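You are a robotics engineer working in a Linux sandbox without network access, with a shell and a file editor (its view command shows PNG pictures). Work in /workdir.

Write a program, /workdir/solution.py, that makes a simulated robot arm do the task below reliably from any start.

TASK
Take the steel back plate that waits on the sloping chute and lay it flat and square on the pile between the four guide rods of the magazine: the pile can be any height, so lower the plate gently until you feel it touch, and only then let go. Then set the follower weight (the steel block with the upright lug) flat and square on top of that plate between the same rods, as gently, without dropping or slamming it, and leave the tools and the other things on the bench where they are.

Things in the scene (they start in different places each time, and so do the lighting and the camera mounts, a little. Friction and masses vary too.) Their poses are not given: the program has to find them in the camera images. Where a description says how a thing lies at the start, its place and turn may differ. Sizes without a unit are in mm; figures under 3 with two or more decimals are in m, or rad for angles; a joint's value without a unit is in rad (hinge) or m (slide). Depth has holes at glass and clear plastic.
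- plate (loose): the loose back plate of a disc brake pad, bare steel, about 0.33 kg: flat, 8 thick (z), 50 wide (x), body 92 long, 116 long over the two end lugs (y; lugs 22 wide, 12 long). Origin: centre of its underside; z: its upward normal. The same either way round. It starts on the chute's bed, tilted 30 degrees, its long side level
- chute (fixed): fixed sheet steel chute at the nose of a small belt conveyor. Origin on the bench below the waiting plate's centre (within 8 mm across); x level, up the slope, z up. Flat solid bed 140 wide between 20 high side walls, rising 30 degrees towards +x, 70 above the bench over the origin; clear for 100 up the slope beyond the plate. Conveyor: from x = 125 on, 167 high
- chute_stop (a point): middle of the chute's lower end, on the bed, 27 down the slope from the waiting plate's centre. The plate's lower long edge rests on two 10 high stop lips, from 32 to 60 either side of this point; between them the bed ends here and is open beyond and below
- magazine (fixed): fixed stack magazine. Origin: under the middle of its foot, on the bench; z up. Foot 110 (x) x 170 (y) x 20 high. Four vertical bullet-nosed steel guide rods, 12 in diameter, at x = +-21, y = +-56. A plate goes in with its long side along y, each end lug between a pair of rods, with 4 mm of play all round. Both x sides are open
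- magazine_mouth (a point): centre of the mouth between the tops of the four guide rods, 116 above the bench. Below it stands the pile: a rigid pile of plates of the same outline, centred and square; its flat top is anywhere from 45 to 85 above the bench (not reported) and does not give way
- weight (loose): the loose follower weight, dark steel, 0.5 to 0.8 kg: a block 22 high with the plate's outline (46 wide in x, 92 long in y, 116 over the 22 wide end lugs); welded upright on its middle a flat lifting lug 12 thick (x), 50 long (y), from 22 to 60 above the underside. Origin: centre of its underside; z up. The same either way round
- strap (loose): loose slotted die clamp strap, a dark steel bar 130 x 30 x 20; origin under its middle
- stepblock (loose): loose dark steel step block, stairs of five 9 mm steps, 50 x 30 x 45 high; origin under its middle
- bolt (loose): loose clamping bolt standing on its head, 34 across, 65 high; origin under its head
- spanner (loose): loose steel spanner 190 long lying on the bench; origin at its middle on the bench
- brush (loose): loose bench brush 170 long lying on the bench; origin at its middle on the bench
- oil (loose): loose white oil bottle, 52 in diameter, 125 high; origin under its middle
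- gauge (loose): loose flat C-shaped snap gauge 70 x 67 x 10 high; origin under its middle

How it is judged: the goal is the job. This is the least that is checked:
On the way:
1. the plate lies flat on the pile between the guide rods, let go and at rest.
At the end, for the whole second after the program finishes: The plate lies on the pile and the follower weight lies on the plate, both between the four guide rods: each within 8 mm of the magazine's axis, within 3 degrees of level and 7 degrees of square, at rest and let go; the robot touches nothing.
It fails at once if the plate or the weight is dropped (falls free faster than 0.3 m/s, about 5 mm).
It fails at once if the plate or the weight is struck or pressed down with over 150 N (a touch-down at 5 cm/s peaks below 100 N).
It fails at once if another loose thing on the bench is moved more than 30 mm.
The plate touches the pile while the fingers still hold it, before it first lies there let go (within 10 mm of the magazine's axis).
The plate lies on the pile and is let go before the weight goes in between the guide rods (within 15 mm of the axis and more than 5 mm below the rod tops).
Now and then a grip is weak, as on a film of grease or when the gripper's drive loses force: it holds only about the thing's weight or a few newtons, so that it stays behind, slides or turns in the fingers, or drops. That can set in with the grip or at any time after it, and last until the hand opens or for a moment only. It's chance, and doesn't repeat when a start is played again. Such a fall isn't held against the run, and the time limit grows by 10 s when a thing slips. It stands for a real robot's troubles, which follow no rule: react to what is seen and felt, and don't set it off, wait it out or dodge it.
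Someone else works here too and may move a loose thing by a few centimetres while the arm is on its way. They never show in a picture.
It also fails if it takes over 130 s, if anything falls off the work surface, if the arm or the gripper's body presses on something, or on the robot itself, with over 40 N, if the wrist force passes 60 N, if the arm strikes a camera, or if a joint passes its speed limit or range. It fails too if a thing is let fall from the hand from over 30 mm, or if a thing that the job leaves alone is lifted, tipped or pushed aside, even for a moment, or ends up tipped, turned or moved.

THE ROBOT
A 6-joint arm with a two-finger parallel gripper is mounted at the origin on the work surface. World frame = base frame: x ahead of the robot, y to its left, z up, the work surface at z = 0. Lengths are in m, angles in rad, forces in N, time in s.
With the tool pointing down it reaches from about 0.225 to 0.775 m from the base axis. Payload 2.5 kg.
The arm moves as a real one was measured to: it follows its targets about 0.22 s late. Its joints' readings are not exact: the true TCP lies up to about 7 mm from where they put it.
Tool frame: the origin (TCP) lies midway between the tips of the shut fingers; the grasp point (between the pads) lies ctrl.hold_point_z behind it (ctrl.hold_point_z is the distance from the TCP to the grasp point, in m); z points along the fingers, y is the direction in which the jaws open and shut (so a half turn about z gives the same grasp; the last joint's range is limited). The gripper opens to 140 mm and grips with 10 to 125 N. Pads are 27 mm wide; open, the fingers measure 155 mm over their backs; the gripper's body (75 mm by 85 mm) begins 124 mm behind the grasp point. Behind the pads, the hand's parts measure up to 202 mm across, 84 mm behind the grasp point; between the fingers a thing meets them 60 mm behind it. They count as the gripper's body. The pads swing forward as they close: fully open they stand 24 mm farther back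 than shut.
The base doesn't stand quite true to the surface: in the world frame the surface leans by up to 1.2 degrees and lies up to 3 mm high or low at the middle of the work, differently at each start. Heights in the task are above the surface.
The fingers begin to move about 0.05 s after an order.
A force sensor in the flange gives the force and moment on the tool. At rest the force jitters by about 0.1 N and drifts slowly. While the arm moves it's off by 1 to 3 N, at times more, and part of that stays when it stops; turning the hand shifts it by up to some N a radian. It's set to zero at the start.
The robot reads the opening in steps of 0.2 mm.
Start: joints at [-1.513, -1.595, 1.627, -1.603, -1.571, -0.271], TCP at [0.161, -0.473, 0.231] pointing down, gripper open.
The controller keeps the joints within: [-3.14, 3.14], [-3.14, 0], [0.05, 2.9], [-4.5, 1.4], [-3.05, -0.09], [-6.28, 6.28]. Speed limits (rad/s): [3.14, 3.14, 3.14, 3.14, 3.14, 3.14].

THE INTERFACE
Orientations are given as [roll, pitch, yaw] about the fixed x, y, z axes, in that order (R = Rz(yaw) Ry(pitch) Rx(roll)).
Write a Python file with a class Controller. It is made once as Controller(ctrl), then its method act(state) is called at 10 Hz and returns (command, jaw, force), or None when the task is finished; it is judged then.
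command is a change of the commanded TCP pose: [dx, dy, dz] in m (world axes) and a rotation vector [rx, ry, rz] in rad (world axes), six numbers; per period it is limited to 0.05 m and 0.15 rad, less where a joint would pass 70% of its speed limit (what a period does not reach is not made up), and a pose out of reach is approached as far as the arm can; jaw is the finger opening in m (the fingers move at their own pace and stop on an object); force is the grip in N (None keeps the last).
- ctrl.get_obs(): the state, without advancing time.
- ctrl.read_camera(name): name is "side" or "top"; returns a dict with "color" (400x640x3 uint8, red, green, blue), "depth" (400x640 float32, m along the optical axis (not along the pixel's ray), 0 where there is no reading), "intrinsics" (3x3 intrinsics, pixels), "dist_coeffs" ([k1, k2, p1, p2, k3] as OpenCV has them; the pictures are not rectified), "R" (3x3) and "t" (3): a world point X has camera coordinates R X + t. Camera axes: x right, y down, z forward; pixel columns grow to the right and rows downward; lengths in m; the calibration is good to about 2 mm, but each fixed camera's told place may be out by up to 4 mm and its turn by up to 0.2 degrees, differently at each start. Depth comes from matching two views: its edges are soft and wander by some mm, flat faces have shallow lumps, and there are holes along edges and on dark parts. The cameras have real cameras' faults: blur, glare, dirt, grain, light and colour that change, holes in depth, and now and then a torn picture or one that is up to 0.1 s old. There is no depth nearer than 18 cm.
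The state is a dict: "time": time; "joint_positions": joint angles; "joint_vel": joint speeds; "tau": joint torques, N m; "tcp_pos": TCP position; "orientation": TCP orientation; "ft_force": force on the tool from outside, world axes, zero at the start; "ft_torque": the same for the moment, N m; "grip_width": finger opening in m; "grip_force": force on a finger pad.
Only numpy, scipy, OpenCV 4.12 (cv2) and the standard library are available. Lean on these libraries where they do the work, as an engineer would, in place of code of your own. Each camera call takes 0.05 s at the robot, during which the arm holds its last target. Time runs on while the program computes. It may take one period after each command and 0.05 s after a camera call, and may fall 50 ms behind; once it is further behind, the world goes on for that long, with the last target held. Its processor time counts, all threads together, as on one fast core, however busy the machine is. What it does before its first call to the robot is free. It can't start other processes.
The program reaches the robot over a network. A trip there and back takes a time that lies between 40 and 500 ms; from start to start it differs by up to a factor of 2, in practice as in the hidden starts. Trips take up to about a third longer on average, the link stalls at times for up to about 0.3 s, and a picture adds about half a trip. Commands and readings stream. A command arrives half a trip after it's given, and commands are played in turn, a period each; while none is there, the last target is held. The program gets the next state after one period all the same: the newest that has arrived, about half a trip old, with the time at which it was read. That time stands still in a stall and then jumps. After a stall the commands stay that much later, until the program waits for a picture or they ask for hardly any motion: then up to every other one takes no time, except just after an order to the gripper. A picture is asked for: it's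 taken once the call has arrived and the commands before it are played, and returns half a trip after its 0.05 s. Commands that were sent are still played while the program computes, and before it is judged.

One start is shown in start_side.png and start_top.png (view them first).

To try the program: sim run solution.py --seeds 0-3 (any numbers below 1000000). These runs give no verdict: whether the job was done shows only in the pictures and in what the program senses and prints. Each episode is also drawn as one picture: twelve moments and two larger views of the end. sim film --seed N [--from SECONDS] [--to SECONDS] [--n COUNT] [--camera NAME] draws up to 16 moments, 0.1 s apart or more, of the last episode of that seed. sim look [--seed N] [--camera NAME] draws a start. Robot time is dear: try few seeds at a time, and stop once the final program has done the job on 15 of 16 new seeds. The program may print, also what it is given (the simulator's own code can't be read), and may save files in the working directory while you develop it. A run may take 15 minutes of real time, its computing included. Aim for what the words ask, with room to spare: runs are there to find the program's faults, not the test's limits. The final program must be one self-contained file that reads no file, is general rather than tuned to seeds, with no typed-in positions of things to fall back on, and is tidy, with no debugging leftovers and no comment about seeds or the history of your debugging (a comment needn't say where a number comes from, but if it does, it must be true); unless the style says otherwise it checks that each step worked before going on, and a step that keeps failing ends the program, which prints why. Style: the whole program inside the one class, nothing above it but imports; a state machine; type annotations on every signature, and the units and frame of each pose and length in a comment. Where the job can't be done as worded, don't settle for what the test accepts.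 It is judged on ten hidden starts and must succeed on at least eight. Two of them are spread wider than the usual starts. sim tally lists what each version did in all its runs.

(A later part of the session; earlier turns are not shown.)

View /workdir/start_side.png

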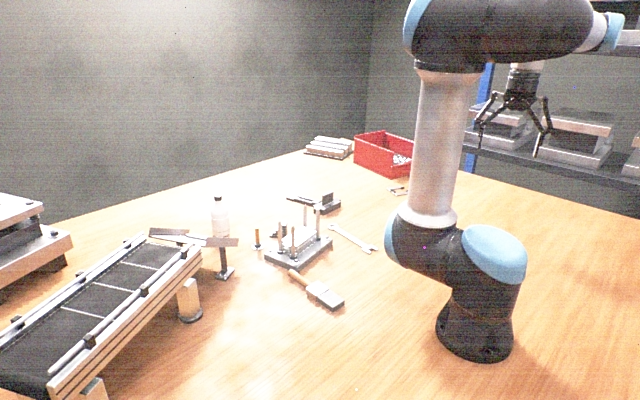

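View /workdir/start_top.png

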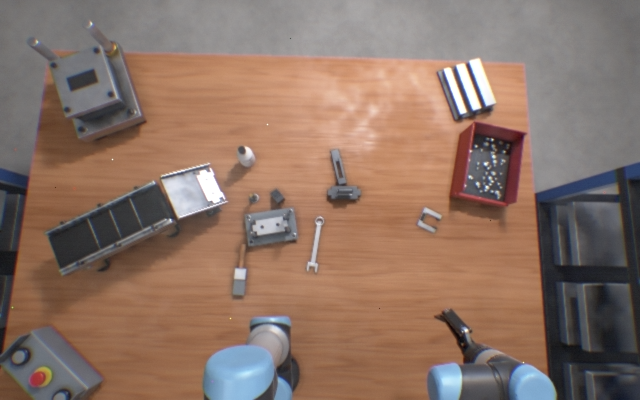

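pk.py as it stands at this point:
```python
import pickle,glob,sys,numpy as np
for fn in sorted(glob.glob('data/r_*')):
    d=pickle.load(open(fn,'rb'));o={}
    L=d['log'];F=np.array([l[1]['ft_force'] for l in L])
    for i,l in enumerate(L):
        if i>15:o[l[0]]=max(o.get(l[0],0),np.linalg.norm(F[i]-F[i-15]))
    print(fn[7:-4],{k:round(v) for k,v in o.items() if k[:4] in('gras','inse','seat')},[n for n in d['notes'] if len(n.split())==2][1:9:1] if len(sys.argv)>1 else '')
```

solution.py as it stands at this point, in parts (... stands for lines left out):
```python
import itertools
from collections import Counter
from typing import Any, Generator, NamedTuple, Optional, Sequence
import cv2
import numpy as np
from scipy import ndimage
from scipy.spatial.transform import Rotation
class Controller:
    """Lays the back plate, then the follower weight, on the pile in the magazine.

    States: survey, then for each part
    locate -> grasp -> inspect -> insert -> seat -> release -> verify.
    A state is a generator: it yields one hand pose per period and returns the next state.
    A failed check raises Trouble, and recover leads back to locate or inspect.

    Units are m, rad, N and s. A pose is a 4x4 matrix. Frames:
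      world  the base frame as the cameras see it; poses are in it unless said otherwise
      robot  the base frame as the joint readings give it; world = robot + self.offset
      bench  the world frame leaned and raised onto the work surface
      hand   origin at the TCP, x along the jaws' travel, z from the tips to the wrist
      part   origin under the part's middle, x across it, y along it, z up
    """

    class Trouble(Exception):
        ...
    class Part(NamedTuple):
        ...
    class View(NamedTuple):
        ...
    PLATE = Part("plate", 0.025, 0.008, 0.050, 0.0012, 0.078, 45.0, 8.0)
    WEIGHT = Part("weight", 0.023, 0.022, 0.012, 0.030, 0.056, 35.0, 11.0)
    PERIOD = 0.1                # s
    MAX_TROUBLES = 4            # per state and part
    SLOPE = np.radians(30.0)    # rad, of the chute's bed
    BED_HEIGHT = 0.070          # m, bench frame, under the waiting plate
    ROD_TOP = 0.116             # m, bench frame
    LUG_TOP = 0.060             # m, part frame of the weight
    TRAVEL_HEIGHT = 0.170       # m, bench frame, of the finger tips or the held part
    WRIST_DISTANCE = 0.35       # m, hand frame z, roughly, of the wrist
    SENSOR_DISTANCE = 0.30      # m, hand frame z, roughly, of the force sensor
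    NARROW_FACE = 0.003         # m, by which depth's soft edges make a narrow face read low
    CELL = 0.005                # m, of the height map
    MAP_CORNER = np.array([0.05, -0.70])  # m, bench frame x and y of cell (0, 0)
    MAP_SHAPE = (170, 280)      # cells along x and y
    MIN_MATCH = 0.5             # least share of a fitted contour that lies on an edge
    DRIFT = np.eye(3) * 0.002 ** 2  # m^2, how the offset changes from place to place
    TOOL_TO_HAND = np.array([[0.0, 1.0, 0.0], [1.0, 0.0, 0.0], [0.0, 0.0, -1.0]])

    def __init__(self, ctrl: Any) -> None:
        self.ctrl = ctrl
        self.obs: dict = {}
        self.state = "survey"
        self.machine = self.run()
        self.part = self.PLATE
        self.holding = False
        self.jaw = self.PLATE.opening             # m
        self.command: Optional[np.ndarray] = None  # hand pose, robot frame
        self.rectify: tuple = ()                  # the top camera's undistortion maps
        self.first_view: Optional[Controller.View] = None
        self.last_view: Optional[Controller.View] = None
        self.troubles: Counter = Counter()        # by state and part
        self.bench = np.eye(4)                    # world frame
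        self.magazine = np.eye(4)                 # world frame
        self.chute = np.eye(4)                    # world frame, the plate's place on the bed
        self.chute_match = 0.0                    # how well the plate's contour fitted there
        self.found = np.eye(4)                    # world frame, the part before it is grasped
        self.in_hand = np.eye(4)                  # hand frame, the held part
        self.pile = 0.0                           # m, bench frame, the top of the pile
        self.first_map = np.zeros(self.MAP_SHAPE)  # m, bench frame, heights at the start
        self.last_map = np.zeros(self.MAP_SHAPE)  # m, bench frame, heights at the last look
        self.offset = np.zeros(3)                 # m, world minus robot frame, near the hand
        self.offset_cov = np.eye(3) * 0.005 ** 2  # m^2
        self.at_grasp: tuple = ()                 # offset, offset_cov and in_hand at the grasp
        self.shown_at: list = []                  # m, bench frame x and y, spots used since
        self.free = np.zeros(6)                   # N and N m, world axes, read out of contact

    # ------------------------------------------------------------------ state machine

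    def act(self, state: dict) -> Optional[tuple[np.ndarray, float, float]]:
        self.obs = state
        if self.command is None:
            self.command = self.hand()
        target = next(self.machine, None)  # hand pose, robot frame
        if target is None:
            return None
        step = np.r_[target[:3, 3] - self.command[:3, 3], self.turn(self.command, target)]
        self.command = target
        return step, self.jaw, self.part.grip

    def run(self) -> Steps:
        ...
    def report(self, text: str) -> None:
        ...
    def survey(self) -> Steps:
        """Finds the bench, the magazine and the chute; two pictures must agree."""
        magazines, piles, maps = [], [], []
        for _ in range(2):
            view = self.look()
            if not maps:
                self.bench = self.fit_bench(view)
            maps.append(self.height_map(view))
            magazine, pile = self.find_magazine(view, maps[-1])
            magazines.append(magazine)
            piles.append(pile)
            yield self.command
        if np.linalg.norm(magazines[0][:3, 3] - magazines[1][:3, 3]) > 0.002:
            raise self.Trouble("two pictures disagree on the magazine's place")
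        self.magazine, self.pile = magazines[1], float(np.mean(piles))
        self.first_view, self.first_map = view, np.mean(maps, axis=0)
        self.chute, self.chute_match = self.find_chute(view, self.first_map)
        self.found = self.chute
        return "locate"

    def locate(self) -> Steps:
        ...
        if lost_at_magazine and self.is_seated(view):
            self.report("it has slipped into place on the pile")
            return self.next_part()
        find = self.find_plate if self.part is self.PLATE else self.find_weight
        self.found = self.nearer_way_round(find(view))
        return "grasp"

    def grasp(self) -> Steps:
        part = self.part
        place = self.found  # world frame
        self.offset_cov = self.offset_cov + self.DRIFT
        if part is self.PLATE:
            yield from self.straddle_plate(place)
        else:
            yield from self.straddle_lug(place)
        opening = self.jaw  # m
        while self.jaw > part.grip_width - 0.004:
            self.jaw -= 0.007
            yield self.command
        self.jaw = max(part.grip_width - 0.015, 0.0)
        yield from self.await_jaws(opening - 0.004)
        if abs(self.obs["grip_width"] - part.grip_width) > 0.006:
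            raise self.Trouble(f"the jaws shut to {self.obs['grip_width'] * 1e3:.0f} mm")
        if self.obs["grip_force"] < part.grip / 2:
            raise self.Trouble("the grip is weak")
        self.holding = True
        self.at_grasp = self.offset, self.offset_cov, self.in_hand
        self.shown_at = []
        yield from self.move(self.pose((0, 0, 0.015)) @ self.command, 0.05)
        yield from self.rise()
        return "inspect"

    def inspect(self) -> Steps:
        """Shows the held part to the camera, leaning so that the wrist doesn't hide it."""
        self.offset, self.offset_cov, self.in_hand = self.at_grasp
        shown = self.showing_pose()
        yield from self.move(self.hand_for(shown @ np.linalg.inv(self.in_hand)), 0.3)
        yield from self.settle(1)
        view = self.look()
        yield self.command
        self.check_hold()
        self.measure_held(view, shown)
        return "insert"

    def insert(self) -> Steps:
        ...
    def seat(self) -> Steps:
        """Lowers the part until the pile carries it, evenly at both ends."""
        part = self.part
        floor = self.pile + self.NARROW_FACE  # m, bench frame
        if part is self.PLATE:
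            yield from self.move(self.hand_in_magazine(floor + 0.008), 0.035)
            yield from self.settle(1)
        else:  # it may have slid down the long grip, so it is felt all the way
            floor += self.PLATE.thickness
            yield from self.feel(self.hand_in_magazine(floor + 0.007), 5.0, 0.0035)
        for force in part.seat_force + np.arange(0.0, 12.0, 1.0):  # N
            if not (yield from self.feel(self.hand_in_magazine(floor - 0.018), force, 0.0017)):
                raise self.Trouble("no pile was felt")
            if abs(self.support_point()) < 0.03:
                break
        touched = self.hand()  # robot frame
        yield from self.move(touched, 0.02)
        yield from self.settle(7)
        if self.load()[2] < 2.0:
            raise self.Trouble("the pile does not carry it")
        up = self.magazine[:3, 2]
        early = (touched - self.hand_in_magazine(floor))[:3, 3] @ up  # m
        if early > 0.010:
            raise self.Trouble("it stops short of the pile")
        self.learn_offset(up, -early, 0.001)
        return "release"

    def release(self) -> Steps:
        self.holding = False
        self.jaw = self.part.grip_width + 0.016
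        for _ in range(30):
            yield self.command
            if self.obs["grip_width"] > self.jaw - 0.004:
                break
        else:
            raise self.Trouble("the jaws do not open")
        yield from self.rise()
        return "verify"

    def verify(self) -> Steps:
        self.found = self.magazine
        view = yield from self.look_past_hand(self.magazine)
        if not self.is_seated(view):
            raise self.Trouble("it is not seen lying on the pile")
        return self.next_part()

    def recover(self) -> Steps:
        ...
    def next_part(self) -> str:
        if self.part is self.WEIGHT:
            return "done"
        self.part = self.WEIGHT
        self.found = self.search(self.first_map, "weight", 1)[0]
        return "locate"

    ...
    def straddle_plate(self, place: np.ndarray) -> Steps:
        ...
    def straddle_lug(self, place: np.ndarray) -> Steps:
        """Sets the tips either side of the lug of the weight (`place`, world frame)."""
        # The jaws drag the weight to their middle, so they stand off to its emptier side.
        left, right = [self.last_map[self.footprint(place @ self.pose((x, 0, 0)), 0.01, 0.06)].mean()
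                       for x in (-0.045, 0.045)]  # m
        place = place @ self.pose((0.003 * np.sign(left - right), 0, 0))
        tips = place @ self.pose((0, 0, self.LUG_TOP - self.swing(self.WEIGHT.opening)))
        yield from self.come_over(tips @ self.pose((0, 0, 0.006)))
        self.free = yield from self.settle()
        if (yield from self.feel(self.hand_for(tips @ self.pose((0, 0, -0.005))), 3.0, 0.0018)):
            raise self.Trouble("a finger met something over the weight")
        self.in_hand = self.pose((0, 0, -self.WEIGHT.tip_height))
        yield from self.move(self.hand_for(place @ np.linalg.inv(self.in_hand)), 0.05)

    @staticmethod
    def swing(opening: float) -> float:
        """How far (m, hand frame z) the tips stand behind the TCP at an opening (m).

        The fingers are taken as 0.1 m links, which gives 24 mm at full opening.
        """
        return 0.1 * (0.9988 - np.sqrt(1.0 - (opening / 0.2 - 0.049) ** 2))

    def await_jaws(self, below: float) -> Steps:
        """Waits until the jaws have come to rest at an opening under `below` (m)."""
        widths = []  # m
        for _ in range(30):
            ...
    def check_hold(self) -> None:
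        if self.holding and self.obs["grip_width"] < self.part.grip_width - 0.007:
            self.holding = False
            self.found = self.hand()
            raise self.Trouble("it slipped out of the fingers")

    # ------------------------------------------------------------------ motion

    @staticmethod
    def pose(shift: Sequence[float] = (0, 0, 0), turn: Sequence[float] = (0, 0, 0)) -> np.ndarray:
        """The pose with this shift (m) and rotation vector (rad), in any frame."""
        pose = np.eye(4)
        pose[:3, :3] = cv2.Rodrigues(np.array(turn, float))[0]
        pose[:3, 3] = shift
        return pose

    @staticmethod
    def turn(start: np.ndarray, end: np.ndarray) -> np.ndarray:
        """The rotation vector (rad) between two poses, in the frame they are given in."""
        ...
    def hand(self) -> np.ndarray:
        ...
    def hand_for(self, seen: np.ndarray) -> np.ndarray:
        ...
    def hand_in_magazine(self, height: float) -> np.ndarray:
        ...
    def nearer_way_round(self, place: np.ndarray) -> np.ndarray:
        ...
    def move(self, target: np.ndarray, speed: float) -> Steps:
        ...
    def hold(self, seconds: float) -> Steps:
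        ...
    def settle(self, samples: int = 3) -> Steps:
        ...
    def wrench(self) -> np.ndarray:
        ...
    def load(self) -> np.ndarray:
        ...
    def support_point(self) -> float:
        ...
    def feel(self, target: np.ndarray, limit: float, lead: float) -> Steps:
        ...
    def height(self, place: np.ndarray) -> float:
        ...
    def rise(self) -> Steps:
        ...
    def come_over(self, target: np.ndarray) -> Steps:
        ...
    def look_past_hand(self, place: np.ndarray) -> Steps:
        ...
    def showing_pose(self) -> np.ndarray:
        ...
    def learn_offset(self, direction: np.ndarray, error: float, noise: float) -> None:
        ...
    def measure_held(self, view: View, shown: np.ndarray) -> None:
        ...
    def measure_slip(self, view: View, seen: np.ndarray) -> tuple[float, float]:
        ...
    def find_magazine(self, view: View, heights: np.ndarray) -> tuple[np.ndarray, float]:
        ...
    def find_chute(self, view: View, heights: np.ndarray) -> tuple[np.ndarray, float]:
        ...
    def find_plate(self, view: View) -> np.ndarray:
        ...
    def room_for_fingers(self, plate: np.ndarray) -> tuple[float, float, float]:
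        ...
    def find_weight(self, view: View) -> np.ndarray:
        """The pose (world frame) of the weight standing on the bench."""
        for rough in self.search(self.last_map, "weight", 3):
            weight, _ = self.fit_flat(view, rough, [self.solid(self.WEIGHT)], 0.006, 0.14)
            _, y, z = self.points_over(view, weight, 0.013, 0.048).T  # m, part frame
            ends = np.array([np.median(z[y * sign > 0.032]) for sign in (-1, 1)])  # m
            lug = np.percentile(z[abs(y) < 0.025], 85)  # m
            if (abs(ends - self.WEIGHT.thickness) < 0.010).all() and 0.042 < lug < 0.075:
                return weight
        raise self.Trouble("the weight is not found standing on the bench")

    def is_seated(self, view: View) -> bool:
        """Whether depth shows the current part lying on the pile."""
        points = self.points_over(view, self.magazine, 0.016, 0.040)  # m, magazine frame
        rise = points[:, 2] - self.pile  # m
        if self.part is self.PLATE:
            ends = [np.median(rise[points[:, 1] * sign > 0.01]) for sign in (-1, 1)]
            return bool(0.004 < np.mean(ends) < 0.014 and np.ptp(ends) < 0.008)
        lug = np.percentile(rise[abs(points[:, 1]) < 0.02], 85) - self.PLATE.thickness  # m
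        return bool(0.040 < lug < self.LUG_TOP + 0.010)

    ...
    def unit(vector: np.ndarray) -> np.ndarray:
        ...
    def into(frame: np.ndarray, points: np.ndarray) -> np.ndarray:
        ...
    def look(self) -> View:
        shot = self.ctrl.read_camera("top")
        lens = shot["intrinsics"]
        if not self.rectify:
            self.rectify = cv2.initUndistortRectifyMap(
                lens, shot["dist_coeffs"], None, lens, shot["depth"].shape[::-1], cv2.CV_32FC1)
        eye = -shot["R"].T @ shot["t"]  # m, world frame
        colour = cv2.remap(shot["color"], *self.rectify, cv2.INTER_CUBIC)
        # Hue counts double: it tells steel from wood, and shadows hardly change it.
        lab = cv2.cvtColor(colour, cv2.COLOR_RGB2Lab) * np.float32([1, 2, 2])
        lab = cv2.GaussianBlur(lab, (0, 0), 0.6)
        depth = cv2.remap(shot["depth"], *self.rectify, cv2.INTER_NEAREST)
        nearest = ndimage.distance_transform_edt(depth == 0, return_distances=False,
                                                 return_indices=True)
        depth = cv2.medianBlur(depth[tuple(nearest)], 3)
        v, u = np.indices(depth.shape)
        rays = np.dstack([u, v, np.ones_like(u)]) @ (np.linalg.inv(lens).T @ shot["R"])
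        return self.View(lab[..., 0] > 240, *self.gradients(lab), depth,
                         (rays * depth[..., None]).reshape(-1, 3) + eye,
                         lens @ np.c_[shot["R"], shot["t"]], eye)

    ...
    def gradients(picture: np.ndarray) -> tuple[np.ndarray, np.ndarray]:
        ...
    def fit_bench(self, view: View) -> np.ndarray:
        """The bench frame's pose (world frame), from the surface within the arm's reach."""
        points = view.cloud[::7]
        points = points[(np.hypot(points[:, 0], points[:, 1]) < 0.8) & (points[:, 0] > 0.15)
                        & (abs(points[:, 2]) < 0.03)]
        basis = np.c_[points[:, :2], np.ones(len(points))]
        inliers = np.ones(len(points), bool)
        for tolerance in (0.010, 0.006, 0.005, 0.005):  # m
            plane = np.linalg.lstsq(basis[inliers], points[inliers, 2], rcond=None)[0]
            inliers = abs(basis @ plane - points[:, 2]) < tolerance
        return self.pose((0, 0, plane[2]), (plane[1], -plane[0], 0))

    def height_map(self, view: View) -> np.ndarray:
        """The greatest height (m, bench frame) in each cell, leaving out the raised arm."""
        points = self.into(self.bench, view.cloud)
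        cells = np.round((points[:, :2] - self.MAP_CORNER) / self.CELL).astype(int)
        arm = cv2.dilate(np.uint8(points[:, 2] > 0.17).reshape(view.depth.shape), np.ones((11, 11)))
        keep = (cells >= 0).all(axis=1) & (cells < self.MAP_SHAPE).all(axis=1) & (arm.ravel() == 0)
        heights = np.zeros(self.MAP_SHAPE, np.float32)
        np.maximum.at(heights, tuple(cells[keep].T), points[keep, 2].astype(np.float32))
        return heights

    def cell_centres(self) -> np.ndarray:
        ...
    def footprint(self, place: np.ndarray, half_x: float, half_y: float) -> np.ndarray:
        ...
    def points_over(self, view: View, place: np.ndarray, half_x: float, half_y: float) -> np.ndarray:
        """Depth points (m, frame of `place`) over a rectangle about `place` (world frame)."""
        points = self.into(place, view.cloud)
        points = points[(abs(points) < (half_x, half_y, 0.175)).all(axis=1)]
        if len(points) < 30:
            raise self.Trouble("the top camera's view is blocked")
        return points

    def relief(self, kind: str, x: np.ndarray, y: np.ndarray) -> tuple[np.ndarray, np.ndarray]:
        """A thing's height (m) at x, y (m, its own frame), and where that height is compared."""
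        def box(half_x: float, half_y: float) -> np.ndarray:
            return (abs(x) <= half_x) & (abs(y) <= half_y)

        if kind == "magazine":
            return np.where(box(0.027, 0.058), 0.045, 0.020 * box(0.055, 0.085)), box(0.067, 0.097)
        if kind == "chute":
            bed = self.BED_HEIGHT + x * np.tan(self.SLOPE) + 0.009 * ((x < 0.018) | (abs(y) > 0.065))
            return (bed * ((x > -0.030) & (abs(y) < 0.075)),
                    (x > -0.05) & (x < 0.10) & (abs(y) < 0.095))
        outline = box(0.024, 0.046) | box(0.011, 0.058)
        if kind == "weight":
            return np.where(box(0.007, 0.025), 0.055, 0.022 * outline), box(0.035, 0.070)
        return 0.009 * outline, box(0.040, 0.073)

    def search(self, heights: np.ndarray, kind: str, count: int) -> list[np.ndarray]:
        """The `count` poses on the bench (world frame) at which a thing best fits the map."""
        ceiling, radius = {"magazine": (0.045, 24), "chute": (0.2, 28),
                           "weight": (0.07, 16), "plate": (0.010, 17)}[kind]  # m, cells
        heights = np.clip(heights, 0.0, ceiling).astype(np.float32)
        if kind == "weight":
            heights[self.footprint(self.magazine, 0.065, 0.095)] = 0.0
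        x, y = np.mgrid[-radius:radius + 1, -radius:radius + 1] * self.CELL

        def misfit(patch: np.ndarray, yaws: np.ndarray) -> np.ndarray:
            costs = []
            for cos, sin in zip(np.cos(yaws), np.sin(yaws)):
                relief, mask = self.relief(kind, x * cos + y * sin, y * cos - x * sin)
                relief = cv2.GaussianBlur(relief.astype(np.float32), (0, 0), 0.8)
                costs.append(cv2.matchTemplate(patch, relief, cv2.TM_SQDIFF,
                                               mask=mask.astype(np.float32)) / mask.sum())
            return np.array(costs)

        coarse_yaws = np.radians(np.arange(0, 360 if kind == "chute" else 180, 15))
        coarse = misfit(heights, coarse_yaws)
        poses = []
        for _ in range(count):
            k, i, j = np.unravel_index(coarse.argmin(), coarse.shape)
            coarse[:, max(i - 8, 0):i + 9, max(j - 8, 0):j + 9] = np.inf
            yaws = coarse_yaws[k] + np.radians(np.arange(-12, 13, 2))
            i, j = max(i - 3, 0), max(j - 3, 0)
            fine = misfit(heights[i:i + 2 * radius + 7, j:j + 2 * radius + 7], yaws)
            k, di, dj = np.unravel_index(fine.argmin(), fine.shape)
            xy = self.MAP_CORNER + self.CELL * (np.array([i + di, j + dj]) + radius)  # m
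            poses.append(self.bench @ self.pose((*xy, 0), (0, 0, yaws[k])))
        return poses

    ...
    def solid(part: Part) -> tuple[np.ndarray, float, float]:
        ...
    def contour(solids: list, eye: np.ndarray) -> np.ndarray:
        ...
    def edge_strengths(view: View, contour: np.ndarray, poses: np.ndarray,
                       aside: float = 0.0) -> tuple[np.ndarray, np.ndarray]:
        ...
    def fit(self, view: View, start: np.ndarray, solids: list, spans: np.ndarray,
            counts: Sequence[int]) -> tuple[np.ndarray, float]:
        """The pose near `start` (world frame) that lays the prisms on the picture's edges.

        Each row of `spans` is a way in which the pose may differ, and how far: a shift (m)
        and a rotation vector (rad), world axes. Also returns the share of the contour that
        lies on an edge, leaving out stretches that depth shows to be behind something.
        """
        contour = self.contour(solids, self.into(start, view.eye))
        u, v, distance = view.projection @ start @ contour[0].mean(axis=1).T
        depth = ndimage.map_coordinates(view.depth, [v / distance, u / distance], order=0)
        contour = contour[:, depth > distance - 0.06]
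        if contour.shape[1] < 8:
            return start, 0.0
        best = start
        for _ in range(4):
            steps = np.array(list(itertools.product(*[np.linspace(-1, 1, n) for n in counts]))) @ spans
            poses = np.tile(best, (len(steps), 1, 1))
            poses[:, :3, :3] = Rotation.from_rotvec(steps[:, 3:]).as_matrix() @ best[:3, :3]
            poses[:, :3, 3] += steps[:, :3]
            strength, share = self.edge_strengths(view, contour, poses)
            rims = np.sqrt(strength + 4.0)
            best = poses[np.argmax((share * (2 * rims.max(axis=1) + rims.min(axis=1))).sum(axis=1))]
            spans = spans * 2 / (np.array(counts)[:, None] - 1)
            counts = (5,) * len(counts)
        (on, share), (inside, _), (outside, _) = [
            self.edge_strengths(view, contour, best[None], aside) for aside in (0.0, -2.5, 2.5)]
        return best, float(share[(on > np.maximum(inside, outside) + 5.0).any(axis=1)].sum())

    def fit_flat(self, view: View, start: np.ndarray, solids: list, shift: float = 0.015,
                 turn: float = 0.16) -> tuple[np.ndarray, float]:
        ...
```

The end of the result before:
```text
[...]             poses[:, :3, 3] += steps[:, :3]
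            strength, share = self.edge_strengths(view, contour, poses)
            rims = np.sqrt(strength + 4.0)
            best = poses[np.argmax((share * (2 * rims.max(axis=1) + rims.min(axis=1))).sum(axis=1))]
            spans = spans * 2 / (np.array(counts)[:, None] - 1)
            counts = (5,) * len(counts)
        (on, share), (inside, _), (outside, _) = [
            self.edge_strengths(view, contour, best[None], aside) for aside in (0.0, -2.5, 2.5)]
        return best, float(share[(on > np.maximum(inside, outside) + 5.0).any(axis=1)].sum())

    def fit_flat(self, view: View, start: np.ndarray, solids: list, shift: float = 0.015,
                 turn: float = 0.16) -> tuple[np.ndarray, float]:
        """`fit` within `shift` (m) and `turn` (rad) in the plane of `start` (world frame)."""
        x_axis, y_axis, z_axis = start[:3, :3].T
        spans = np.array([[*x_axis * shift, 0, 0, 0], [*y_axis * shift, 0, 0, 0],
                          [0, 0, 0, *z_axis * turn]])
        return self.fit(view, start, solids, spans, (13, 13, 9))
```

```bash
cd /workdir; python3 - <<'E'
exec(open('ed.py').read())
sub("np.array([0.05, -0.70])","np.array([0.05, -0.75])")
sub("(170, 280)      #","(182, 300)      #")
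sub("        coarse = misfit(heights, coarse_yaws)\n","""        coarse = misfit(heights, coarse_yaws)
        reach = np.linalg.norm(self.cell_centres()[radius:-radius, radius:-radius], axis=2)  # m
        coarse[:, (reach < 0.2) | (reach > 0.82)] = np.inf
""")
sub("ends = np.array([np.median(z[y * sign > 0.032]) for sign in (-1, 1)])  # m","ends = np.array([self.level(z[y * sign > 0.032]) for sign in (-1, 1)])  # m")
sub("np.percentile(z[abs(y) < 0.025], 85)","self.level(z[abs(y) < 0.025], 85)")
sub("ends = [np.median(rise[points[:, 1] * sign > 0.01]) for sign in (-1, 1)]","ends = [self.level(rise[points[:, 1] * sign > 0.01]) for sign in (-1, 1)]  # m")
sub("np.percentile(rise[abs(points[:, 1]) < 0.02], 85)","self.level(rise[abs(points[:, 1]) < 0.02], 85)")
sub("    def relief(",'''    @staticmethod
    def level(heights: np.ndarray, percentile: float = 50) -> float:
        """A face's height (m) from those of its points, in their frame; NaN if it is hidden."""
        return float(np.percentile(heights, percentile)) if len(heights) > 5 else np.nan

    def relief(''')
sub("tips @ self.pose((0, 0, 0.006)))","tips @ self.pose((0, 0, 0.005)))")
sub("(0, 0, -0.005))), 3.0, 0.0018)","(0, 0, -0.004))), 3.0, 0.0013)")
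sub("# Hue counts double: it tells steel from wood, and shadows hardly change it.","# Colour counts double against lightness: it tells steel from wood better than shadows do.")
save()
E
sed -n '300,640p' solution.py; cat > off6.py <<'E'
import pickle,glob,numpy as np
from solution import *
o={'plate':[],'weight':[]}
for fn in sorted(glob.glob('old/r_*')):
    d=pickle.load(open(fn,'rb'))
    for x in d['shots']:
        if x[1]!='verify':continue
        class F:
            def read_camera(s,n):return x[4]
        c=Controller(F());p=c.points_over(c.look(),d['M'],.016,.04);r=p[:,2]-d['pile'];e=[np.median(r[p[:,1]*s>.01]) for s in(-1,1)]
        o[x[2]].append([np.mean(e),np.ptp(e)] if x[2]=='plate' else [np.percentile(r[abs(p[:,1])<.02],85)-.008])
for k in o:print(k,len(o[k]),np.min(o[k],0),np.max(o[k],0))
E
python3 off6.py
```

```text
            raise self.Trouble("the chute's bed was not felt")
        if on_chute:
            self.learn_offset(normal, -early, 0.001)
        elif early > 0.007:
            raise self.Trouble("a finger met something beside the plate")
        # On a slope the hand shifts uphill, so that the jaws slide the plate off its stops
        # instead of jamming it against them.
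        uphill = 0.012 * place[2, 0]  # m, hand frame x
        back = part.tip_height + self.swing(self.jaw) - self.swing(part.grip_width)  # m
        yield from self.move(touched @ self.pose((0, 0, back)), 0.1)
        yield from self.move(touched @ self.pose((uphill, 0, back)), 0.1)
        self.in_hand = self.pose((0, -along, self.swing(part.grip_width) - part.tip_height))

    def straddle_lug(self, place: np.ndarray) -> Steps:
        """Sets the tips either side of the lug of the weight (`place`, world frame)."""
        # The jaws drag the weight to their middle, so they stand off to its emptier side.
        left, right = [self.last_map[self.footprint(place @ self.pose((x, 0, 0)), 0.01, 0.06)].mean()
                       for x in (-0.045, 0.045)]  # m
        place = place @ self.pose((0.003 * np.sign(left - right), 0, 0))
        tips = place @ self.pose((0, 0, self.LUG_TOP - self.swing(self.WEIGHT.opening)))
        yield from self.come_over(tips @ self.pose((0, 0, 0.005)))
        self.free = yield from self.settle()
        if (yield from self.feel(self.hand_for(tips @ self.pose((0, 0, -0.004))), 3.0, 0.0013)):
            raise self.Trouble("a finger met something over the weight")
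        self.in_hand = self.pose((0, 0, -self.WEIGHT.tip_height))
        yield from self.move(self.hand_for(place @ np.linalg.inv(self.in_hand)), 0.05)

    @staticmethod
    def swing(opening: float) -> float:
        """How far (m, hand frame z) the tips stand behind the TCP at an opening (m).

        The fingers are taken as 0.1 m links, which gives 24 mm at full opening.
        """
        return 0.1 * (0.9988 - np.sqrt(1.0 - (opening / 0.2 - 0.049) ** 2))

    def await_jaws(self, below: float) -> Steps:
        """Waits until the jaws have come to rest at an opening under `below` (m)."""
        widths = []  # m
        for _ in range(30):
            time = self.obs["time"]
            yield self.command
            if self.obs["time"] > time:
                widths.append(self.obs["grip_width"])
            if len(widths) > 3 and widths[-1] < below and np.ptp(widths[-3:]) < 0.0005:
                return

    def check_hold(self) -> None:
        if self.holding and self.obs["grip_width"] < self.part.grip_width - 0.007:
            self.holding = False
            self.found = self.hand()
            raise self.Trouble("it slipped out of the fingers")

    # ------------------------------------------------------------------ motion

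    @staticmethod
    def pose(shift: Sequence[float] = (0, 0, 0), turn: Sequence[float] = (0, 0, 0)) -> np.ndarray:
        """The pose with this shift (m) and rotation vector (rad), in any frame."""
        pose = np.eye(4)
        pose[:3, :3] = cv2.Rodrigues(np.array(turn, float))[0]
        pose[:3, 3] = shift
        return pose

    @staticmethod
    def turn(start: np.ndarray, end: np.ndarray) -> np.ndarray:
        """The rotation vector (rad) between two poses, in the frame they are given in."""
        return Rotation.from_matrix(end[:3, :3] @ start[:3, :3].T).as_rotvec()

    def hand(self) -> np.ndarray:
        """The measured hand pose, robot frame."""
        pose = self.pose(self.obs["tcp_pos"])
        pose[:3, :3] = (Rotation.from_euler("xyz", self.obs["orientation"]).as_matrix()
                        @ self.TOOL_TO_HAND)
        return pose

    def hand_for(self, seen: np.ndarray) -> np.ndarray:
        """A hand pose in the world frame, turned into the robot frame."""
        return self.pose(-self.offset) @ seen

    def hand_in_magazine(self, height: float) -> np.ndarray:
        """The hand pose (robot frame) that holds the part at a height (m, magazine frame)."""
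        return self.hand_for(self.magazine @ self.pose((0, 0, height))
                             @ np.linalg.inv(self.in_hand))

    def nearer_way_round(self, place: np.ndarray) -> np.ndarray:
        """`place` (world frame) or its half turn about z, whichever the hand is nearer to."""
        if place[:2, 0] @ self.command[:2, 0] >= 0:
            return place
        return place @ self.pose(turn=(0, 0, np.pi))

    def move(self, target: np.ndarray, speed: float) -> Steps:
        """Moves the hand to `target` (robot frame) at up to `speed` (m/s), arcing round the base."""
        start = self.command
        # Radius (m), bearing (rad) and height (m) of both ends, robot frame.
        first, last = [np.array([np.hypot(x, y), np.arctan2(y, x), z])
                       for x, y, z in (start[:3, 3], target[:3, 3])]
        turn, sweep = self.turn(start, target), abs(last[1] - first[1])  # rad
        length = np.linalg.norm((last - first) * (1, max(first[0], last[0]), 1))  # m
        angle = np.linalg.norm(turn)  # rad
        seconds = 1.5 * max(length / speed, max(angle, sweep) / 1.2, (angle + sweep) / 1.9)
        count = int(np.ceil(seconds / self.PERIOD)) + 1
        for u in np.arange(1, count + 1) / count:
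            u = u * u * (3 - 2 * u)
            radius, bearing, z = first + u * (last - first)
            between = self.pose(turn=u * turn) @ start
            between[:3, 3] = radius * np.cos(bearing), radius * np.sin(bearing), z
            yield between
            self.check_hold()

    def hold(self, seconds: float) -> Steps:
        for _ in range(round(seconds / self.PERIOD)):
            yield self.command
            self.check_hold()

    def settle(self, samples: int = 3) -> Steps:
        """Waits for the arm to arrive; returns the mean force sensor reading there."""
        readings = []
        for _ in range(35):
            yield from self.hold(self.PERIOD)
            if (np.linalg.norm(self.obs["tcp_pos"] - self.command[:3, 3]) < 0.002
                    and np.linalg.norm(self.turn(self.hand(), self.command)) < 0.012):
                readings.append(self.wrench())
                if len(readings) == samples:
                    return np.mean(readings, axis=0)
        self.command = self.hand()
        raise self.Trouble("the arm does not reach its target")

    def wrench(self) -> np.ndarray:
        """The force (N) and moment (N m) that the sensor reads, world axes."""
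        return np.r_[self.obs["ft_force"], self.obs["ft_torque"]]

    def load(self) -> np.ndarray:
        """The force (N) and moment (N m) from contact alone, world axes."""
        return self.wrench() - self.free

    def support_point(self) -> float:
        """Where (m, part frame y) along its length the held part is borne from below."""
        part = self.command @ self.in_hand  # robot frame
        arm = (part - self.command @ self.pose((0, 0, self.SENSOR_DISTANCE)))[:3, 3]  # m
        force, moment = self.load()[:3], self.load()[3:]
        return (moment - np.cross(arm, force)) @ part[:3, 0] / (force @ part[:3, 2])

    def feel(self, target: np.ndarray, limit: float, lead: float) -> Steps:
        """Creeps down to `target` (hand pose, robot frame); returns whether it met resistance.

        Resistance is a push of `limit` (N) back along the way. The command never runs more
        than `lead` (m) ahead of the measured pose, which bounds the force however late the
        readings come.
        """
        way = -(target @ self.in_hand if self.holding else target)[:3, 2]
        for _ in range(250):
            if -self.load()[:3] @ way > limit:
                return True
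            if (target[:3, 3] - self.obs["tcp_pos"]) @ way < 0.001:
                return False
            ahead = (self.command[:3, 3] - self.obs["tcp_pos"]) @ way  # m
            left = (target[:3, 3] - self.command[:3, 3]) @ way  # m
            yield self.pose(way * max(0.0, min(lead - ahead, lead / 6, left))) @ self.command
            self.check_hold()
        raise self.Trouble("the arm makes no headway")

    def height(self, place: np.ndarray) -> float:
        """The height (m) over the bench of a pose in the world frame."""
        return (place[:3, 3] - self.bench[:3, 3]) @ self.bench[:3, 2]

    def rise(self) -> Steps:
        """Lifts the hand, and what it holds, square to the bench up to travel height."""
        lowest = self.command @ self.in_hand if self.holding else self.command  # robot frame
        lift = self.TRAVEL_HEIGHT - self.height(self.pose(self.offset) @ lowest)  # m
        if lift > 0:
            yield from self.move(self.pose(lift * self.bench[:3, 2]) @ self.command, 0.18)

    def come_over(self, target: np.ndarray) -> Steps:
        """Travels over `target` (hand pose, world frame), then straight down to it."""
        lift = max(self.TRAVEL_HEIGHT - self.height(target), 0.0)  # m
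        yield from self.move(self.hand_for(self.pose((0, 0, lift)) @ target), 0.4)
        yield from self.move(self.hand_for(target), 0.15)

    def look_past_hand(self, place: np.ndarray) -> Steps:
        """Draws the arm back from over `place` (world frame); returns the top camera's view."""
        reach = np.hypot(*place[:2, 3])  # m
        # After a failed look the arm stands aside, in case it was in the way.
        aside = (0.0, -0.5, 0.5)[self.troubles[self.state, self.part.name] % 3]  # rad
        bearing = np.arctan2(place[1, 3], place[0, 3]) + aside  # rad
        wrist = max(0.27, reach - 0.32)  # m, from the base axis
        tips = max(wrist, reach - 0.20)  # m, from the base axis
        lean = np.arcsin((tips - wrist) / self.WRIST_DISTANCE)  # rad, toward the base
        jaws = self.nearer_way_round(place)[:2, 0]
        yield from self.move(
            self.pose(turn=(0, 0, bearing))
            @ self.pose((tips, 0, self.TRAVEL_HEIGHT + 0.025), (0, -lean, 0))
            @ self.pose(turn=(0, 0, np.arctan2(jaws[1], jaws[0]) - bearing)), 0.48)
        view = self.look()
        self.last_view, self.last_map = view, self.height_map(view)
        yield self.command
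        return view

    def showing_pose(self) -> np.ndarray:
        """A part pose (world frame) over bare bench near the magazine, in the camera's view."""
        spots = self.cell_centres()[::4, ::4].reshape(-1, 2)  # m, bench frame
        reach = np.linalg.norm(spots, axis=1)  # m
        spots = spots[(reach > 0.46) & (reach < 0.69)]
        heights = self.first_map.copy()  # m
        if self.part is self.WEIGHT:
            heights[self.footprint(self.found, 0.035, 0.07)] = 0.0
        clutter = np.clip(heights / 0.006 - 1.0, 0.0, 1.0) + ndimage.maximum_filter(heights > 0.035, 9)
        clutter = ndimage.gaussian_filter(clutter, 0.04 / self.CELL)
        # The part's x axis keeps to the magazine's, but points roughly away from the base.
        bearings = np.arctan2(spots[:, 1], spots[:, 0])  # rad
        skews = (np.arctan2(self.magazine[1, 0], self.magazine[0, 0]) - bearings
                 + np.pi / 2) % np.pi - np.pi / 2  # rad
        yaws = bearings + np.clip(skews, -0.6, 0.6)  # rad
        to_eye = self.first_view.eye[:2] - spots  # m; along the part, the hand would hide an end
        cost = 3.0 * np.maximum(abs(to_eye[:, 1] * np.cos(yaws) - to_eye[:, 0] * np.sin(yaws)) - 0.08, 0)
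        # Glare and other things' edges behind the part would hide its own.
        view = self.first_view
        busy = np.linalg.norm(np.dstack([view.grad_u, view.grad_v]), axis=2) > 30
        u, v, w = (view.projection @ self.bench
                   @ np.c_[spots, np.full(len(spots), self.TRAVEL_HEIGHT), np.ones(len(spots))].T)
        for flaw, blur, price in ((busy, 12, 1.5), (view.glare, 25, 0.8)):  # blur in pixels
            flaw = cv2.GaussianBlur(np.float32(flaw), (0, 0), blur)
            cost += price * ndimage.map_coordinates(flaw, [v / w, u / w], order=1)
        for used in self.shown_at:
            cost += np.linalg.norm(spots - used, axis=1) < 0.09
        for end, per_metre in ((self.command[:2, 3], 0.3), (self.magazine[:2, 3], 1.0)):
            path = spots + np.linspace(0, 1, 8)[:, None, None] * (end - spots)  # m
            under = ndimage.map_coordinates(clutter, ((path - self.MAP_CORNER) / self.CELL).T)
            length = np.linalg.norm(end - spots, axis=1)  # m
            cost = cost + length * (per_metre + 3.0 * under.mean(axis=1)) + 0.9 * under[:, 0]
        best = np.argmin(cost)
        level = self.bench @ self.pose((*spots[best], self.TRAVEL_HEIGHT), (0, 0, yaws[best]))
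        eye = self.into(level, view.eye)  # m
        lean = np.arctan2(-eye[0], eye[2]) + 0.42 + 0.12 * (len(self.shown_at) % 2)  # rad
        self.shown_at.append(spots[best])
        return self.nearer_way_round(level @ self.pose(turn=(0, -lean, 0)))

    # ------------------------------------------------------------------ hand-eye agreement

    def learn_offset(self, direction: np.ndarray, error: float, noise: float) -> None:
        """Kalman update: along `direction` (world axes) the offset is `error` +- `noise` (m) more."""
        spread = self.offset_cov @ direction
        gain = spread / (direction @ spread + noise ** 2)
        self.offset = self.offset + gain * error
        self.offset_cov = self.offset_cov - np.outer(gain, spread)

    def measure_held(self, view: View, shown: np.ndarray) -> None:
        """Updates the offset and the in-hand pose from a view of the part near `shown` (world frame)."""
        solid = [self.solid(self.part)]
        level = np.c_[self.bench[:3, :2].T, np.zeros((2, 3))]
        x_axis, y_axis, z_axis = shown[:3, :3].T
        # Its silhouette in depth is rough but unmistakable; the colour edges then refine it.
        near = np.float32(view.depth < (view.projection @ shown)[2, 3] + 0.06)
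        grad_u, grad_v = self.gradients(cv2.GaussianBlur(np.dstack([200 * near] * 3), (0, 0), 1.5))
        silhouette = view._replace(grad_u=grad_u, grad_v=grad_v)
        rough, rough_match = self.fit(silhouette, shown, solid, level * 0.030, (21, 21))
        slide, turn = self.measure_slip(view, rough)
        if slide or turn:  # believed only if the silhouette agrees
            ray = self.unit(view.eye - rough[:3, 3])
            slipped = self.pose(ray * slide / (ray @ z_axis)) @ rough @ self.pose(turn=(turn, 0, 0))
            slipped, slipped_match = self.fit(silhouette, slipped, solid, level * 0.010, (9, 9))
            if slipped_match > rough_match - 0.1:
                rough, rough_match = slipped, slipped_match
            else:
                slide, turn = 0.0, 0.0
        seen, match = self.fit(view, rough, solid, level * 0.006, (11, 11))
        if match < 0.6 or np.linalg.norm((seen - rough)[:3, 3]) > 0.005:
            # After a second poor look depth alone will do, as the way in is felt anyway.
            if len(self.shown_at) < 2 or rough_match < self.MIN_MATCH:
                raise self.Trouble("the camera does not make it out in the hand")
            seen = rough
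        error = (seen - shown)[:3, 3] - slide * z_axis  # m, world frame
        sideways = self.unit(x_axis * (1, 1, 0))
        if abs(error @ sideways) > 0.018:
            raise self.Trouble("it is not seen between the fingers")
        # The jaws centre the part along x, so an error there is the arm's. Along y the arm's
        # error here and its error at the grasp both count.
        before = self.offset
        self.offset_cov = self.offset_cov + self.DRIFT
        if self.part is self.PLATE:
            self.learn_offset(sideways, error @ sideways, 0.0006)
            lever = y_axis - self.found[:3, 1]
            self.learn_offset(lever, np.clip(error @ y_axis - (self.offset - before) @ lever,
                                             -0.012, 0.012), 0.003)
        else:
            self.learn_offset(sideways, error @ sideways, 0.002)
        along = (error - (self.offset - before)) @ y_axis  # m, hand frame y
        self.in_hand = self.in_hand @ self.pose((0.0, along, slide), (turn, 0, 0))

    def measure_slip(self, view: View, seen: np.ndarray) -> tuple[float, float]:
        """How far depth shows the held part to have slipped from `seen` (world frame).

        Returns its slide (m, part frame z) and its turn about the jaws' axis (rad), each zero
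        if it is within the noise of the depth.
        """
        points = self.into(seen, view.cloud) - (0, 0, self.part.thickness)  # m, from its top face
        hand = cv2.dilate(np.uint8(points[:, 2] > 0.05).reshape(view.depth.shape), np.ones((7, 7)))
        points = points[(abs(points) < (0.017, 0.046, 0.05)).all(axis=1) & (hand.ravel() == 0)]
        ends = [points[points[:, 1] * sign > 0.02] for sign in (-1, 1)]
        if min(map(len, ends)) < 25:
            return 0.0, 0.0
        low, high = [np.median(end, axis=0) for end in ends]
        slide = (low[2] + high[2]) / 2 + self.NARROW_FACE  # m
        turn = np.arctan2(high[2] - low[2], high[1] - low[1])  # rad
        slid = self.part is self.WEIGHT and slide < -0.006
        return slide if slid else 0.0, turn if abs(turn) > 0.14 else 0.0

    # ------------------------------------------------------------------ finding things

    def find_magazine(self, view: View, heights: np.ndarray) -> tuple[np.ndarray, float]:
        """The magazine's pose (world frame) and its pile's height (m, bench frame)."""
        rough = self.search(heights, "magazine", 1)[0]
        pile = float(np.median(self.points_over(view, rough, 0.015, 0.035)[:, 2]))
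        foot = np.array([(0.055, 0.085), (-0.055, 0.085), (-0.055, -0.085), (0.055, -0.085)])
        solids = [(foot, 0.0, 0.020), (self.solid(self.PLATE)[0], pile, pile)]
        magazine, match = self.fit_flat(view, rough, solids, 0.010, 0.10)
        if match < self.MIN_MATCH or not 0.035 < pile < 0.095:
            raise self.Trouble("the magazine is not found")
        return magazine, pile

    def find_chute(self, view: View, heights: np.ndarray) -> tuple[np.ndarray, float]:
        """The pose (world frame) of the plate waiting on the chute's bed, and how well it fits."""
        foot = self.search(heights, "chute", 1)[0]
        bed = foot @ self.pose((0, 0, self.BED_HEIGHT), (0, -self.SLOPE, 0))
        plate, match = self.fit_flat(view, bed, [self.solid(self.PLATE)])
        if match < 0.35:
            raise self.Trouble("no plate is seen on the chute")
        x, y, _ = self.into(foot, plate[:3, 3])  # m, chute frame
        yaw = self.turn(bed, plate) @ bed[:3, 2]  # rad
        bed = (foot @ self.pose((x, y, self.BED_HEIGHT), (0, 0, yaw))
               @ self.pose(turn=(0, -self.SLOPE, 0)))
        return self.fit_flat(view, bed, [self.solid(self.PLATE)])

    def find_plate(self, view: View) -> np.ndarray:
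        """The plate's pose (world frame): on the chute, or else where the bench has changed."""
        solid = [self.solid(self.PLATE)]
        waiting, waiting_match = self.fit_flat(view, self.chute, solid)
        if waiting_match >= 0.75 * self.chute_match:
            return waiting
        change = self.last_map - self.first_map  # m
        for rough in self.search(change, "plate", 4):
            if np.median(change[self.footprint(rough, 0.02, 0.04)]) < 0.004:
                continue
plate 27 [6.61598720e-03 3.43335908e-05] [0.00928175 0.00373692]
weight 27 [0.05023806] [0.0548202]
```

```bash
cd /workdir; python3 - <<'E'
exec(open('ed.py').read())
sub("0.040 < lug < self.LUG_TOP + 0.010","-0.016 < lug - self.LUG_TOP < 0.004")
sub('''            if not (yield from self.feel(self.hand_in_magazine(floor - 0.018), force, 0.0017)):
                raise self.Trouble("no pile was felt")
            if abs(self.support_point()) < 0.03:
                break
''','''            # A weak grip slides down the seated part before the force is reached.
            firm = yield from self.feel(self.hand_in_magazine(floor - 0.018), force, 0.0017)
            if not firm or abs(self.support_point()) < 0.03:
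                break
''')
sub("        self.learn_offset(up, -early, 0.001)\n","        if firm:\n            self.learn_offset(up, -early, 0.001)\n")
sub("    Units are m, rad, N and s. A pose is a 4x4 matrix. Frames:","    Every length is in m, angle in rad, force in N and time in s. A pose is a 4x4 matrix, and\n    a shift or turn applied on its right is in that pose's own frame. Frames:")
sub("the base frame as the cameras see it;","the base frame as the top camera sees it;")
rep("        self.ctrl = ctrl\n","    # ------------------------------------------------------------------ state machine",'''        self.ctrl = ctrl
        self.obs: dict = {}
        self.state = "survey"
        self.machine = self.run()
        self.troubles: Counter = Counter()         # by state and part
        self.part = self.PLATE
        self.holding = False
        self.jaw = self.PLATE.opening              # m
        self.command: Optional[np.ndarray] = None  # hand pose, robot frame
        self.free = np.zeros(6)                    # N and N m, world axes, read out of contact

        self.rectify: tuple = ()                   # the camera's undistortion maps
        self.first_view: Optional[Controller.View] = None
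        self.last_view: Optional[Controller.View] = None
        self.first_map = np.zeros(self.MAP_SHAPE)  # m, bench frame, heights at the start
        self.last_map = np.zeros(self.MAP_SHAPE)   # m, bench frame, heights at the last look
        self.bench = np.eye(4)                     # world frame
        self.magazine = np.eye(4)                  # world frame
        self.pile = 0.0                            # m, bench frame, its top as depth reads it
        self.chute = np.eye(4)                     # world frame, the plate's place on the bed
        self.chute_match = 0.0                     # how well the plate's contour fitted there
        self.found = np.eye(4)                     # world frame, where the part was last left

        self.offset = np.zeros(3)                  # m, world minus robot frame, near the hand
        self.offset_cov = np.eye(3) * 0.005 ** 2   # m^2
        self.in_hand = np.eye(4)                   # hand frame, the held part
        self.at_grasp: tuple = ()                  # offset, offset_cov and in_hand at the grasp
        self.shown_at: list = []                   # m, bench frame x and y, spots used since

''')
sub('    def grasp(self) -> Steps:\n        part = self.part\n        place = self.found  # world frame\n','    def grasp(self) -> Steps:\n        """Straddles the part, shuts the jaws gently, checks the grip and lifts."""\n        part = self.part\n        place = self.found  # world frame\n')
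sub('    def release(self) -> Steps:\n','    def release(self) -> Steps:\n        """Opens the jaws just clear of the part and draws the hand up."""\n')
sub('    def verify(self) -> Steps:\n','    def verify(self) -> Steps:\n        """Looks whether the part has stayed on the pile."""\n')
sub('"weight", 1)[0]\n        return "locate"','"weight", 1)[0]  # world frame\n        return "locate"')
sub("        shown = self.showing_pose()\n","        shown = self.showing_pose()  # world frame\n")
sub("        magazines, piles, maps = [], [], []\n","        magazines, piles, maps = [], [], []  # poses in the world frame; m, bench frame\n")
sub("self.LUG_TOP - self.swing(self.WEIGHT.opening)))\n","self.LUG_TOP - self.swing(self.WEIGHT.opening)))\n        # `tips` (hand pose, world frame) is level with the lug's top, which is passed by feel.\n")
sub("        tips = place @ self.pose((0, 0, self.LUG_TOP - self.swing(self.WEIGHT.opening)))\n        # `tips` (hand pose, world frame) is level with the lug's top, which is passed by feel.\n","        # Hand pose, world frame, with the tips level with the lug's top, which they pass by feel.\n        tips = place @ self.pose((0, 0, self.LUG_TOP - self.swing(self.WEIGHT.opening)))\n")
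sub("        target = next(self.machine, None)  # hand pose, robot frame\n        if target is None:\n            return None\n","        target = next(self.machine, None)  # hand pose, robot frame\n        if target is None:\n            return None\n        # Shift (m) and rotation vector (rad), world axes.\n")
sub("        start = self.command\n","        start = self.command  # robot frame\n")
sub("            between = self.pose(turn=u * turn) @ start\n","            between = self.pose(turn=u * turn) @ start  # robot frame\n")
sub("        jaws = self.nearer_way_round(place)[:2, 0]\n","        jaws = self.nearer_way_round(place)[:2, 0]  # their direction, world axes\n")
rep("    def showing_pose(","    # ------------------------------------------------------------------ hand-eye",'''    def showing_pose(self) -> np.ndarray:
        """A part pose (world frame) over bare bench near the magazine, in the camera's view."""
        view = self.first_view
        spots = self.cell_centres()[::4, ::4].reshape(-1, 2)  # m, bench frame
        reach = np.linalg.norm(spots, axis=1)  # m
        spots = spots[(reach > 0.46) & (reach < 0.69)]
        # The part's x axis keeps to the magazine's, but points roughly away from the base.
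        bearings = np.arctan2(spots[:, 1], spots[:, 0])  # rad
        skews = (np.arctan2(self.magazine[1, 0], self.magazine[0, 0]) - bearings
                 + np.pi / 2) % np.pi - np.pi / 2  # rad
        yaws = bearings + np.clip(skews, -0.6, 0.6)  # rad, bench frame
        # Seen at a slant along the part, one of its ends would be behind the hand.
        to_eye = view.eye[:2] - spots  # m
        slant = abs(to_eye[:, 1] * np.cos(yaws) - to_eye[:, 0] * np.sin(yaws))  # m, part frame y
        cost = 3.0 * np.maximum(slant - 0.08, 0.0) + self.backdrop_cost(spots) + self.route_cost(spots)
        for used in self.shown_at:
            cost += np.linalg.norm(spots - used, axis=1) < 0.09
        best = np.argmin(cost)
        upright = self.bench @ self.pose((*spots[best], self.TRAVEL_HEIGHT), (0, 0, yaws[best]))
        eye = self.into(upright, view.eye)  # m, frame of the upright part
        lean = np.arctan2(-eye[0], eye[2]) + 0.42 + 0.12 * (len(self.shown_at) % 2)  # rad
        self.shown_at.append(spots[best])
        return self.nearer_way_round(upright @ self.pose(turn=(0, -lean, 0)))

    def backdrop_cost(self, spots: np.ndarray) -> np.ndarray:
        """How much glare and clutter is in the picture behind a part over spots (m, bench frame)."""
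        view = self.first_view
        busy = np.linalg.norm(np.dstack([view.grad_u, view.grad_v]), axis=2) > 30
        u, v, w = (view.projection @ self.bench
                   @ np.c_[spots, np.full(len(spots), self.TRAVEL_HEIGHT), np.ones(len(spots))].T)
        flaws = (1.5 * cv2.GaussianBlur(np.float32(busy), (0, 0), 12)
                 + 0.8 * cv2.GaussianBlur(np.float32(view.glare), (0, 0), 25))
        return ndimage.map_coordinates(flaws, [v / w, u / w], order=1)

    def route_cost(self, spots: np.ndarray) -> np.ndarray:
        """The way's length (m) via spots (m, bench frame), counted more where it passes over things."""
        heights = self.first_map.copy()  # m, bench frame
        if self.part is self.WEIGHT:
            heights[self.footprint(self.found, 0.035, 0.07)] = 0.0
        clutter = np.clip(heights / 0.006 - 1.0, 0.0, 1.0) + ndimage.maximum_filter(heights > 0.035, 9)
        clutter = ndimage.gaussian_filter(clutter, 0.04 / self.CELL)
        cost = np.zeros(len(spots))
        for end, per_metre in ((self.command[:2, 3], 0.3), (self.magazine[:2, 3], 1.0)):
            path = spots + np.linspace(0, 1, 8)[:, None, None] * (end - spots)  # m
            under = ndimage.map_coordinates(clutter, ((path - self.MAP_CORNER) / self.CELL).T)
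            length = np.linalg.norm(end - spots, axis=1)  # m
            cost += length * (per_metre + 3.0 * under.mean(axis=1)) + 0.9 * under[:, 0]
        return cost

''')
sub("        level = np.c_[self.bench[:3, :2].T, np.zeros((2, 3))]\n","        flat = np.c_[self.bench[:3, :2].T, np.zeros((2, 3))]  # unit shifts along the bench\n")
s=s.replace("solid, level * ","solid, flat * ")
sub('''        """Updates the offset and the in-hand pose from a view of the part near `shown` (world frame)."""''','''        """Updates the offset and the in-hand pose from a view of the part near `shown`.

        `shown` and the fitted poses are part poses in the world frame.
        """''')
sub('''        rough = self.search(heights, "magazine", 1)[0]
        pile = float(np.median(self.points_over(view, rough, 0.015, 0.035)[:, 2]))
''','''        rough = self.search(heights, "magazine", 1)[0]  # world frame
        pile = self.level(self.points_over(view, rough, 0.015, 0.035)[:, 2])  # m
        # The foot's corners, m, magazine frame.
''')
sub('''"chute", 1)[0]
        bed = foot @ self.pose((0, 0, self.BED_HEIGHT), (0, -self.SLOPE, 0))''','''"chute", 1)[0]  # world frame
        bed = foot @ self.pose((0, 0, self.BED_HEIGHT), (0, -self.SLOPE, 0))  # world frame''')
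sub("        points = view.cloud[::7]\n","        points = view.cloud[::7]  # m, world frame\n")
sub("        points = self.into(self.bench, view.cloud)\n","        points = self.into(self.bench, view.cloud)  # m\n")
sub("radius:radius + 1] * self.CELL\n","radius:radius + 1] * self.CELL  # m, bench axes\n")
sub("        best = start\n","        best = start  # world frame\n")
sub('''    def check_hold(self) -> None:
''','''    def check_hold(self) -> None:
        """Raises Trouble if the jaws have shut past the held part's width."""
''')
sub("self.found = self.hand()\n","self.found = self.pose(self.offset) @ self.hand()\n")
save()
E
awk 'length>106' solution.py; cat > x.txt <<'E'
Dev=Controller
class Controller(Dev):
    def straddle_lug(s,place):
        yield from Dev.straddle_lug(s,place)
        dz,a=[(.014,0),(0,.26),(.004,-.1)][PICK]
        yield from s.move(s.command@s.pose((0,0,dz+abs(a)*.014),(a,0,0)),.05)
    def straddle_plate(s,place):
        yield from Dev.straddle_plate(s,place)
        a=[.2,-.1,.1][PICK]
        yield from s.move(s.command@s.pose((0,0,abs(a)*.0135),(a,0,0)),.05)
E
python3 mkdev.py x.txt; for p in "0 29" "1 30" "2 31"; do set -- $p; sed "s/PICK/$1/" dev.py > slip$1.py; sim run slip$1.py --seeds $2 | grep -v "^1 run"; done; sim tally | tail -4; python3 pk.py
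```

```text
seed 29: ran (90.81 s, 0.32 s of it while the program computed)
  peaks (forces smoothed over 0.04 s; joint_speed as a share of its limit): {'wrist_N': 35.36, 'joint_speed': 0.44}
  printed:
      13.7 s  grasp plate: it slipped out of the fingers
      55.8 s  grasp weight: it slipped out of the fingers
      89.2 s  done weight: the plate and the weight lie on the pile
    data/r_97_9.pkl pile 79.4 29.7 held [0.  2.6 0.7] tilt 0.0 m [0.58, 0.96] | held: moved 2 m 0.74 | held: moved 2 m 0.74 | 73.4 held [  0.    2.6 -40.2] tilt 0.0 m [0.87, 0.96] pile-err ['-6.6', '0.8']
seed 29 drawn, picture: /workdir/pics/film_57_29.png
seed 30: stopped at 130.01 s: out of time (130.01 s, 0.34 s of it while the program computed)
  peaks (forces smoothed over 0.04 s; joint_speed as a share of its limit): {'wrist_N': 19.65, 'joint_speed': 0.49}
  printed:
      58.0 s  seat plate: the arm makes no headway
      98.9 s  seat plate: the arm makes no headway
    data/r_117_74.pkl pile 70.6 19.3 held [0.  4.  0.7] tilt 0.0 m [0.62, 1.0] | 61.4 held [0.  3.4 0.7] tilt 0.0 m [0.8, 0.65] | 102.3 held [0.  3.5 0.7] tilt 0.0 m [0.76, 0.88] | held: moved 3 m 0.68 pile-err ['-3.3']
    data/r_117_74.pkl pile 70.6 19.3 held [0.  4.  0.7] tilt 0.0 m [0.62, 1.0] | 61.4 held [0.  3.4 0.7] tilt 0.0 m [0.8, 0.65] | 102.3 held [0.  3.5 0.7] tilt 0.0 m [0.76, 0.88] | held: moved 3 m 0.68 pile-err ['-3.3']
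seed 30 drawn, picture: /workdir/pics/film_58_30.png
seed 31: ran (92.38 s, 0.31 s of it while the program computed)
  peaks (forces smoothed over 0.04 s; joint_speed as a share of its limit): {'wrist_N': 14.61, 'joint_speed': 0.5}
  printed:
      90.6 s  done weight: the plate and the weight lie on the pile
    data/r_144_2.pkl pile 53.2 24.0 held [0.  2.9 0.7] tilt 0.0 m [0.84, 1.0] | held: moved 1 m 0.57 | 70.0 held [  0.    8.4 -30. ] tilt 9.8 m [0.96, 0.92] pile-err ['-3.3', '-5.0']
seed 31 drawn, picture: /workdir/pics/film_59_31.png
version 18, slip0.py: 1 runs, on seeds 29; peak wrist force 35 N, highest fall 2 mm, largest shift of a thing to be left alone 0 mm
version 19, slip1.py: 1 runs, on seeds 30; peak wrist force 20 N, highest fall 1 mm, largest shift of a thing to be left alone 0 mm
version 20, slip2.py: 1 runs, on seeds 31; peak wrist force 15 N, highest fall 0 mm, largest shift of a thing to be left alone 0 mm
The program as it stands hasn't run.
117_74 {'graspp': 20, 'insertp': 4, 'seatp': 12, 'graspw': 11} 
144_2 {'graspp': 13, 'insertp': 4, 'seatp': 9, 'graspw': 10, 'insertw': 4, 'seatw': 15} 
97_9 {'graspp': 37, 'insertp': 7, 'seatp': 10, 'graspw': 17, 'insertw': 4, 'seatw': 25}
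```

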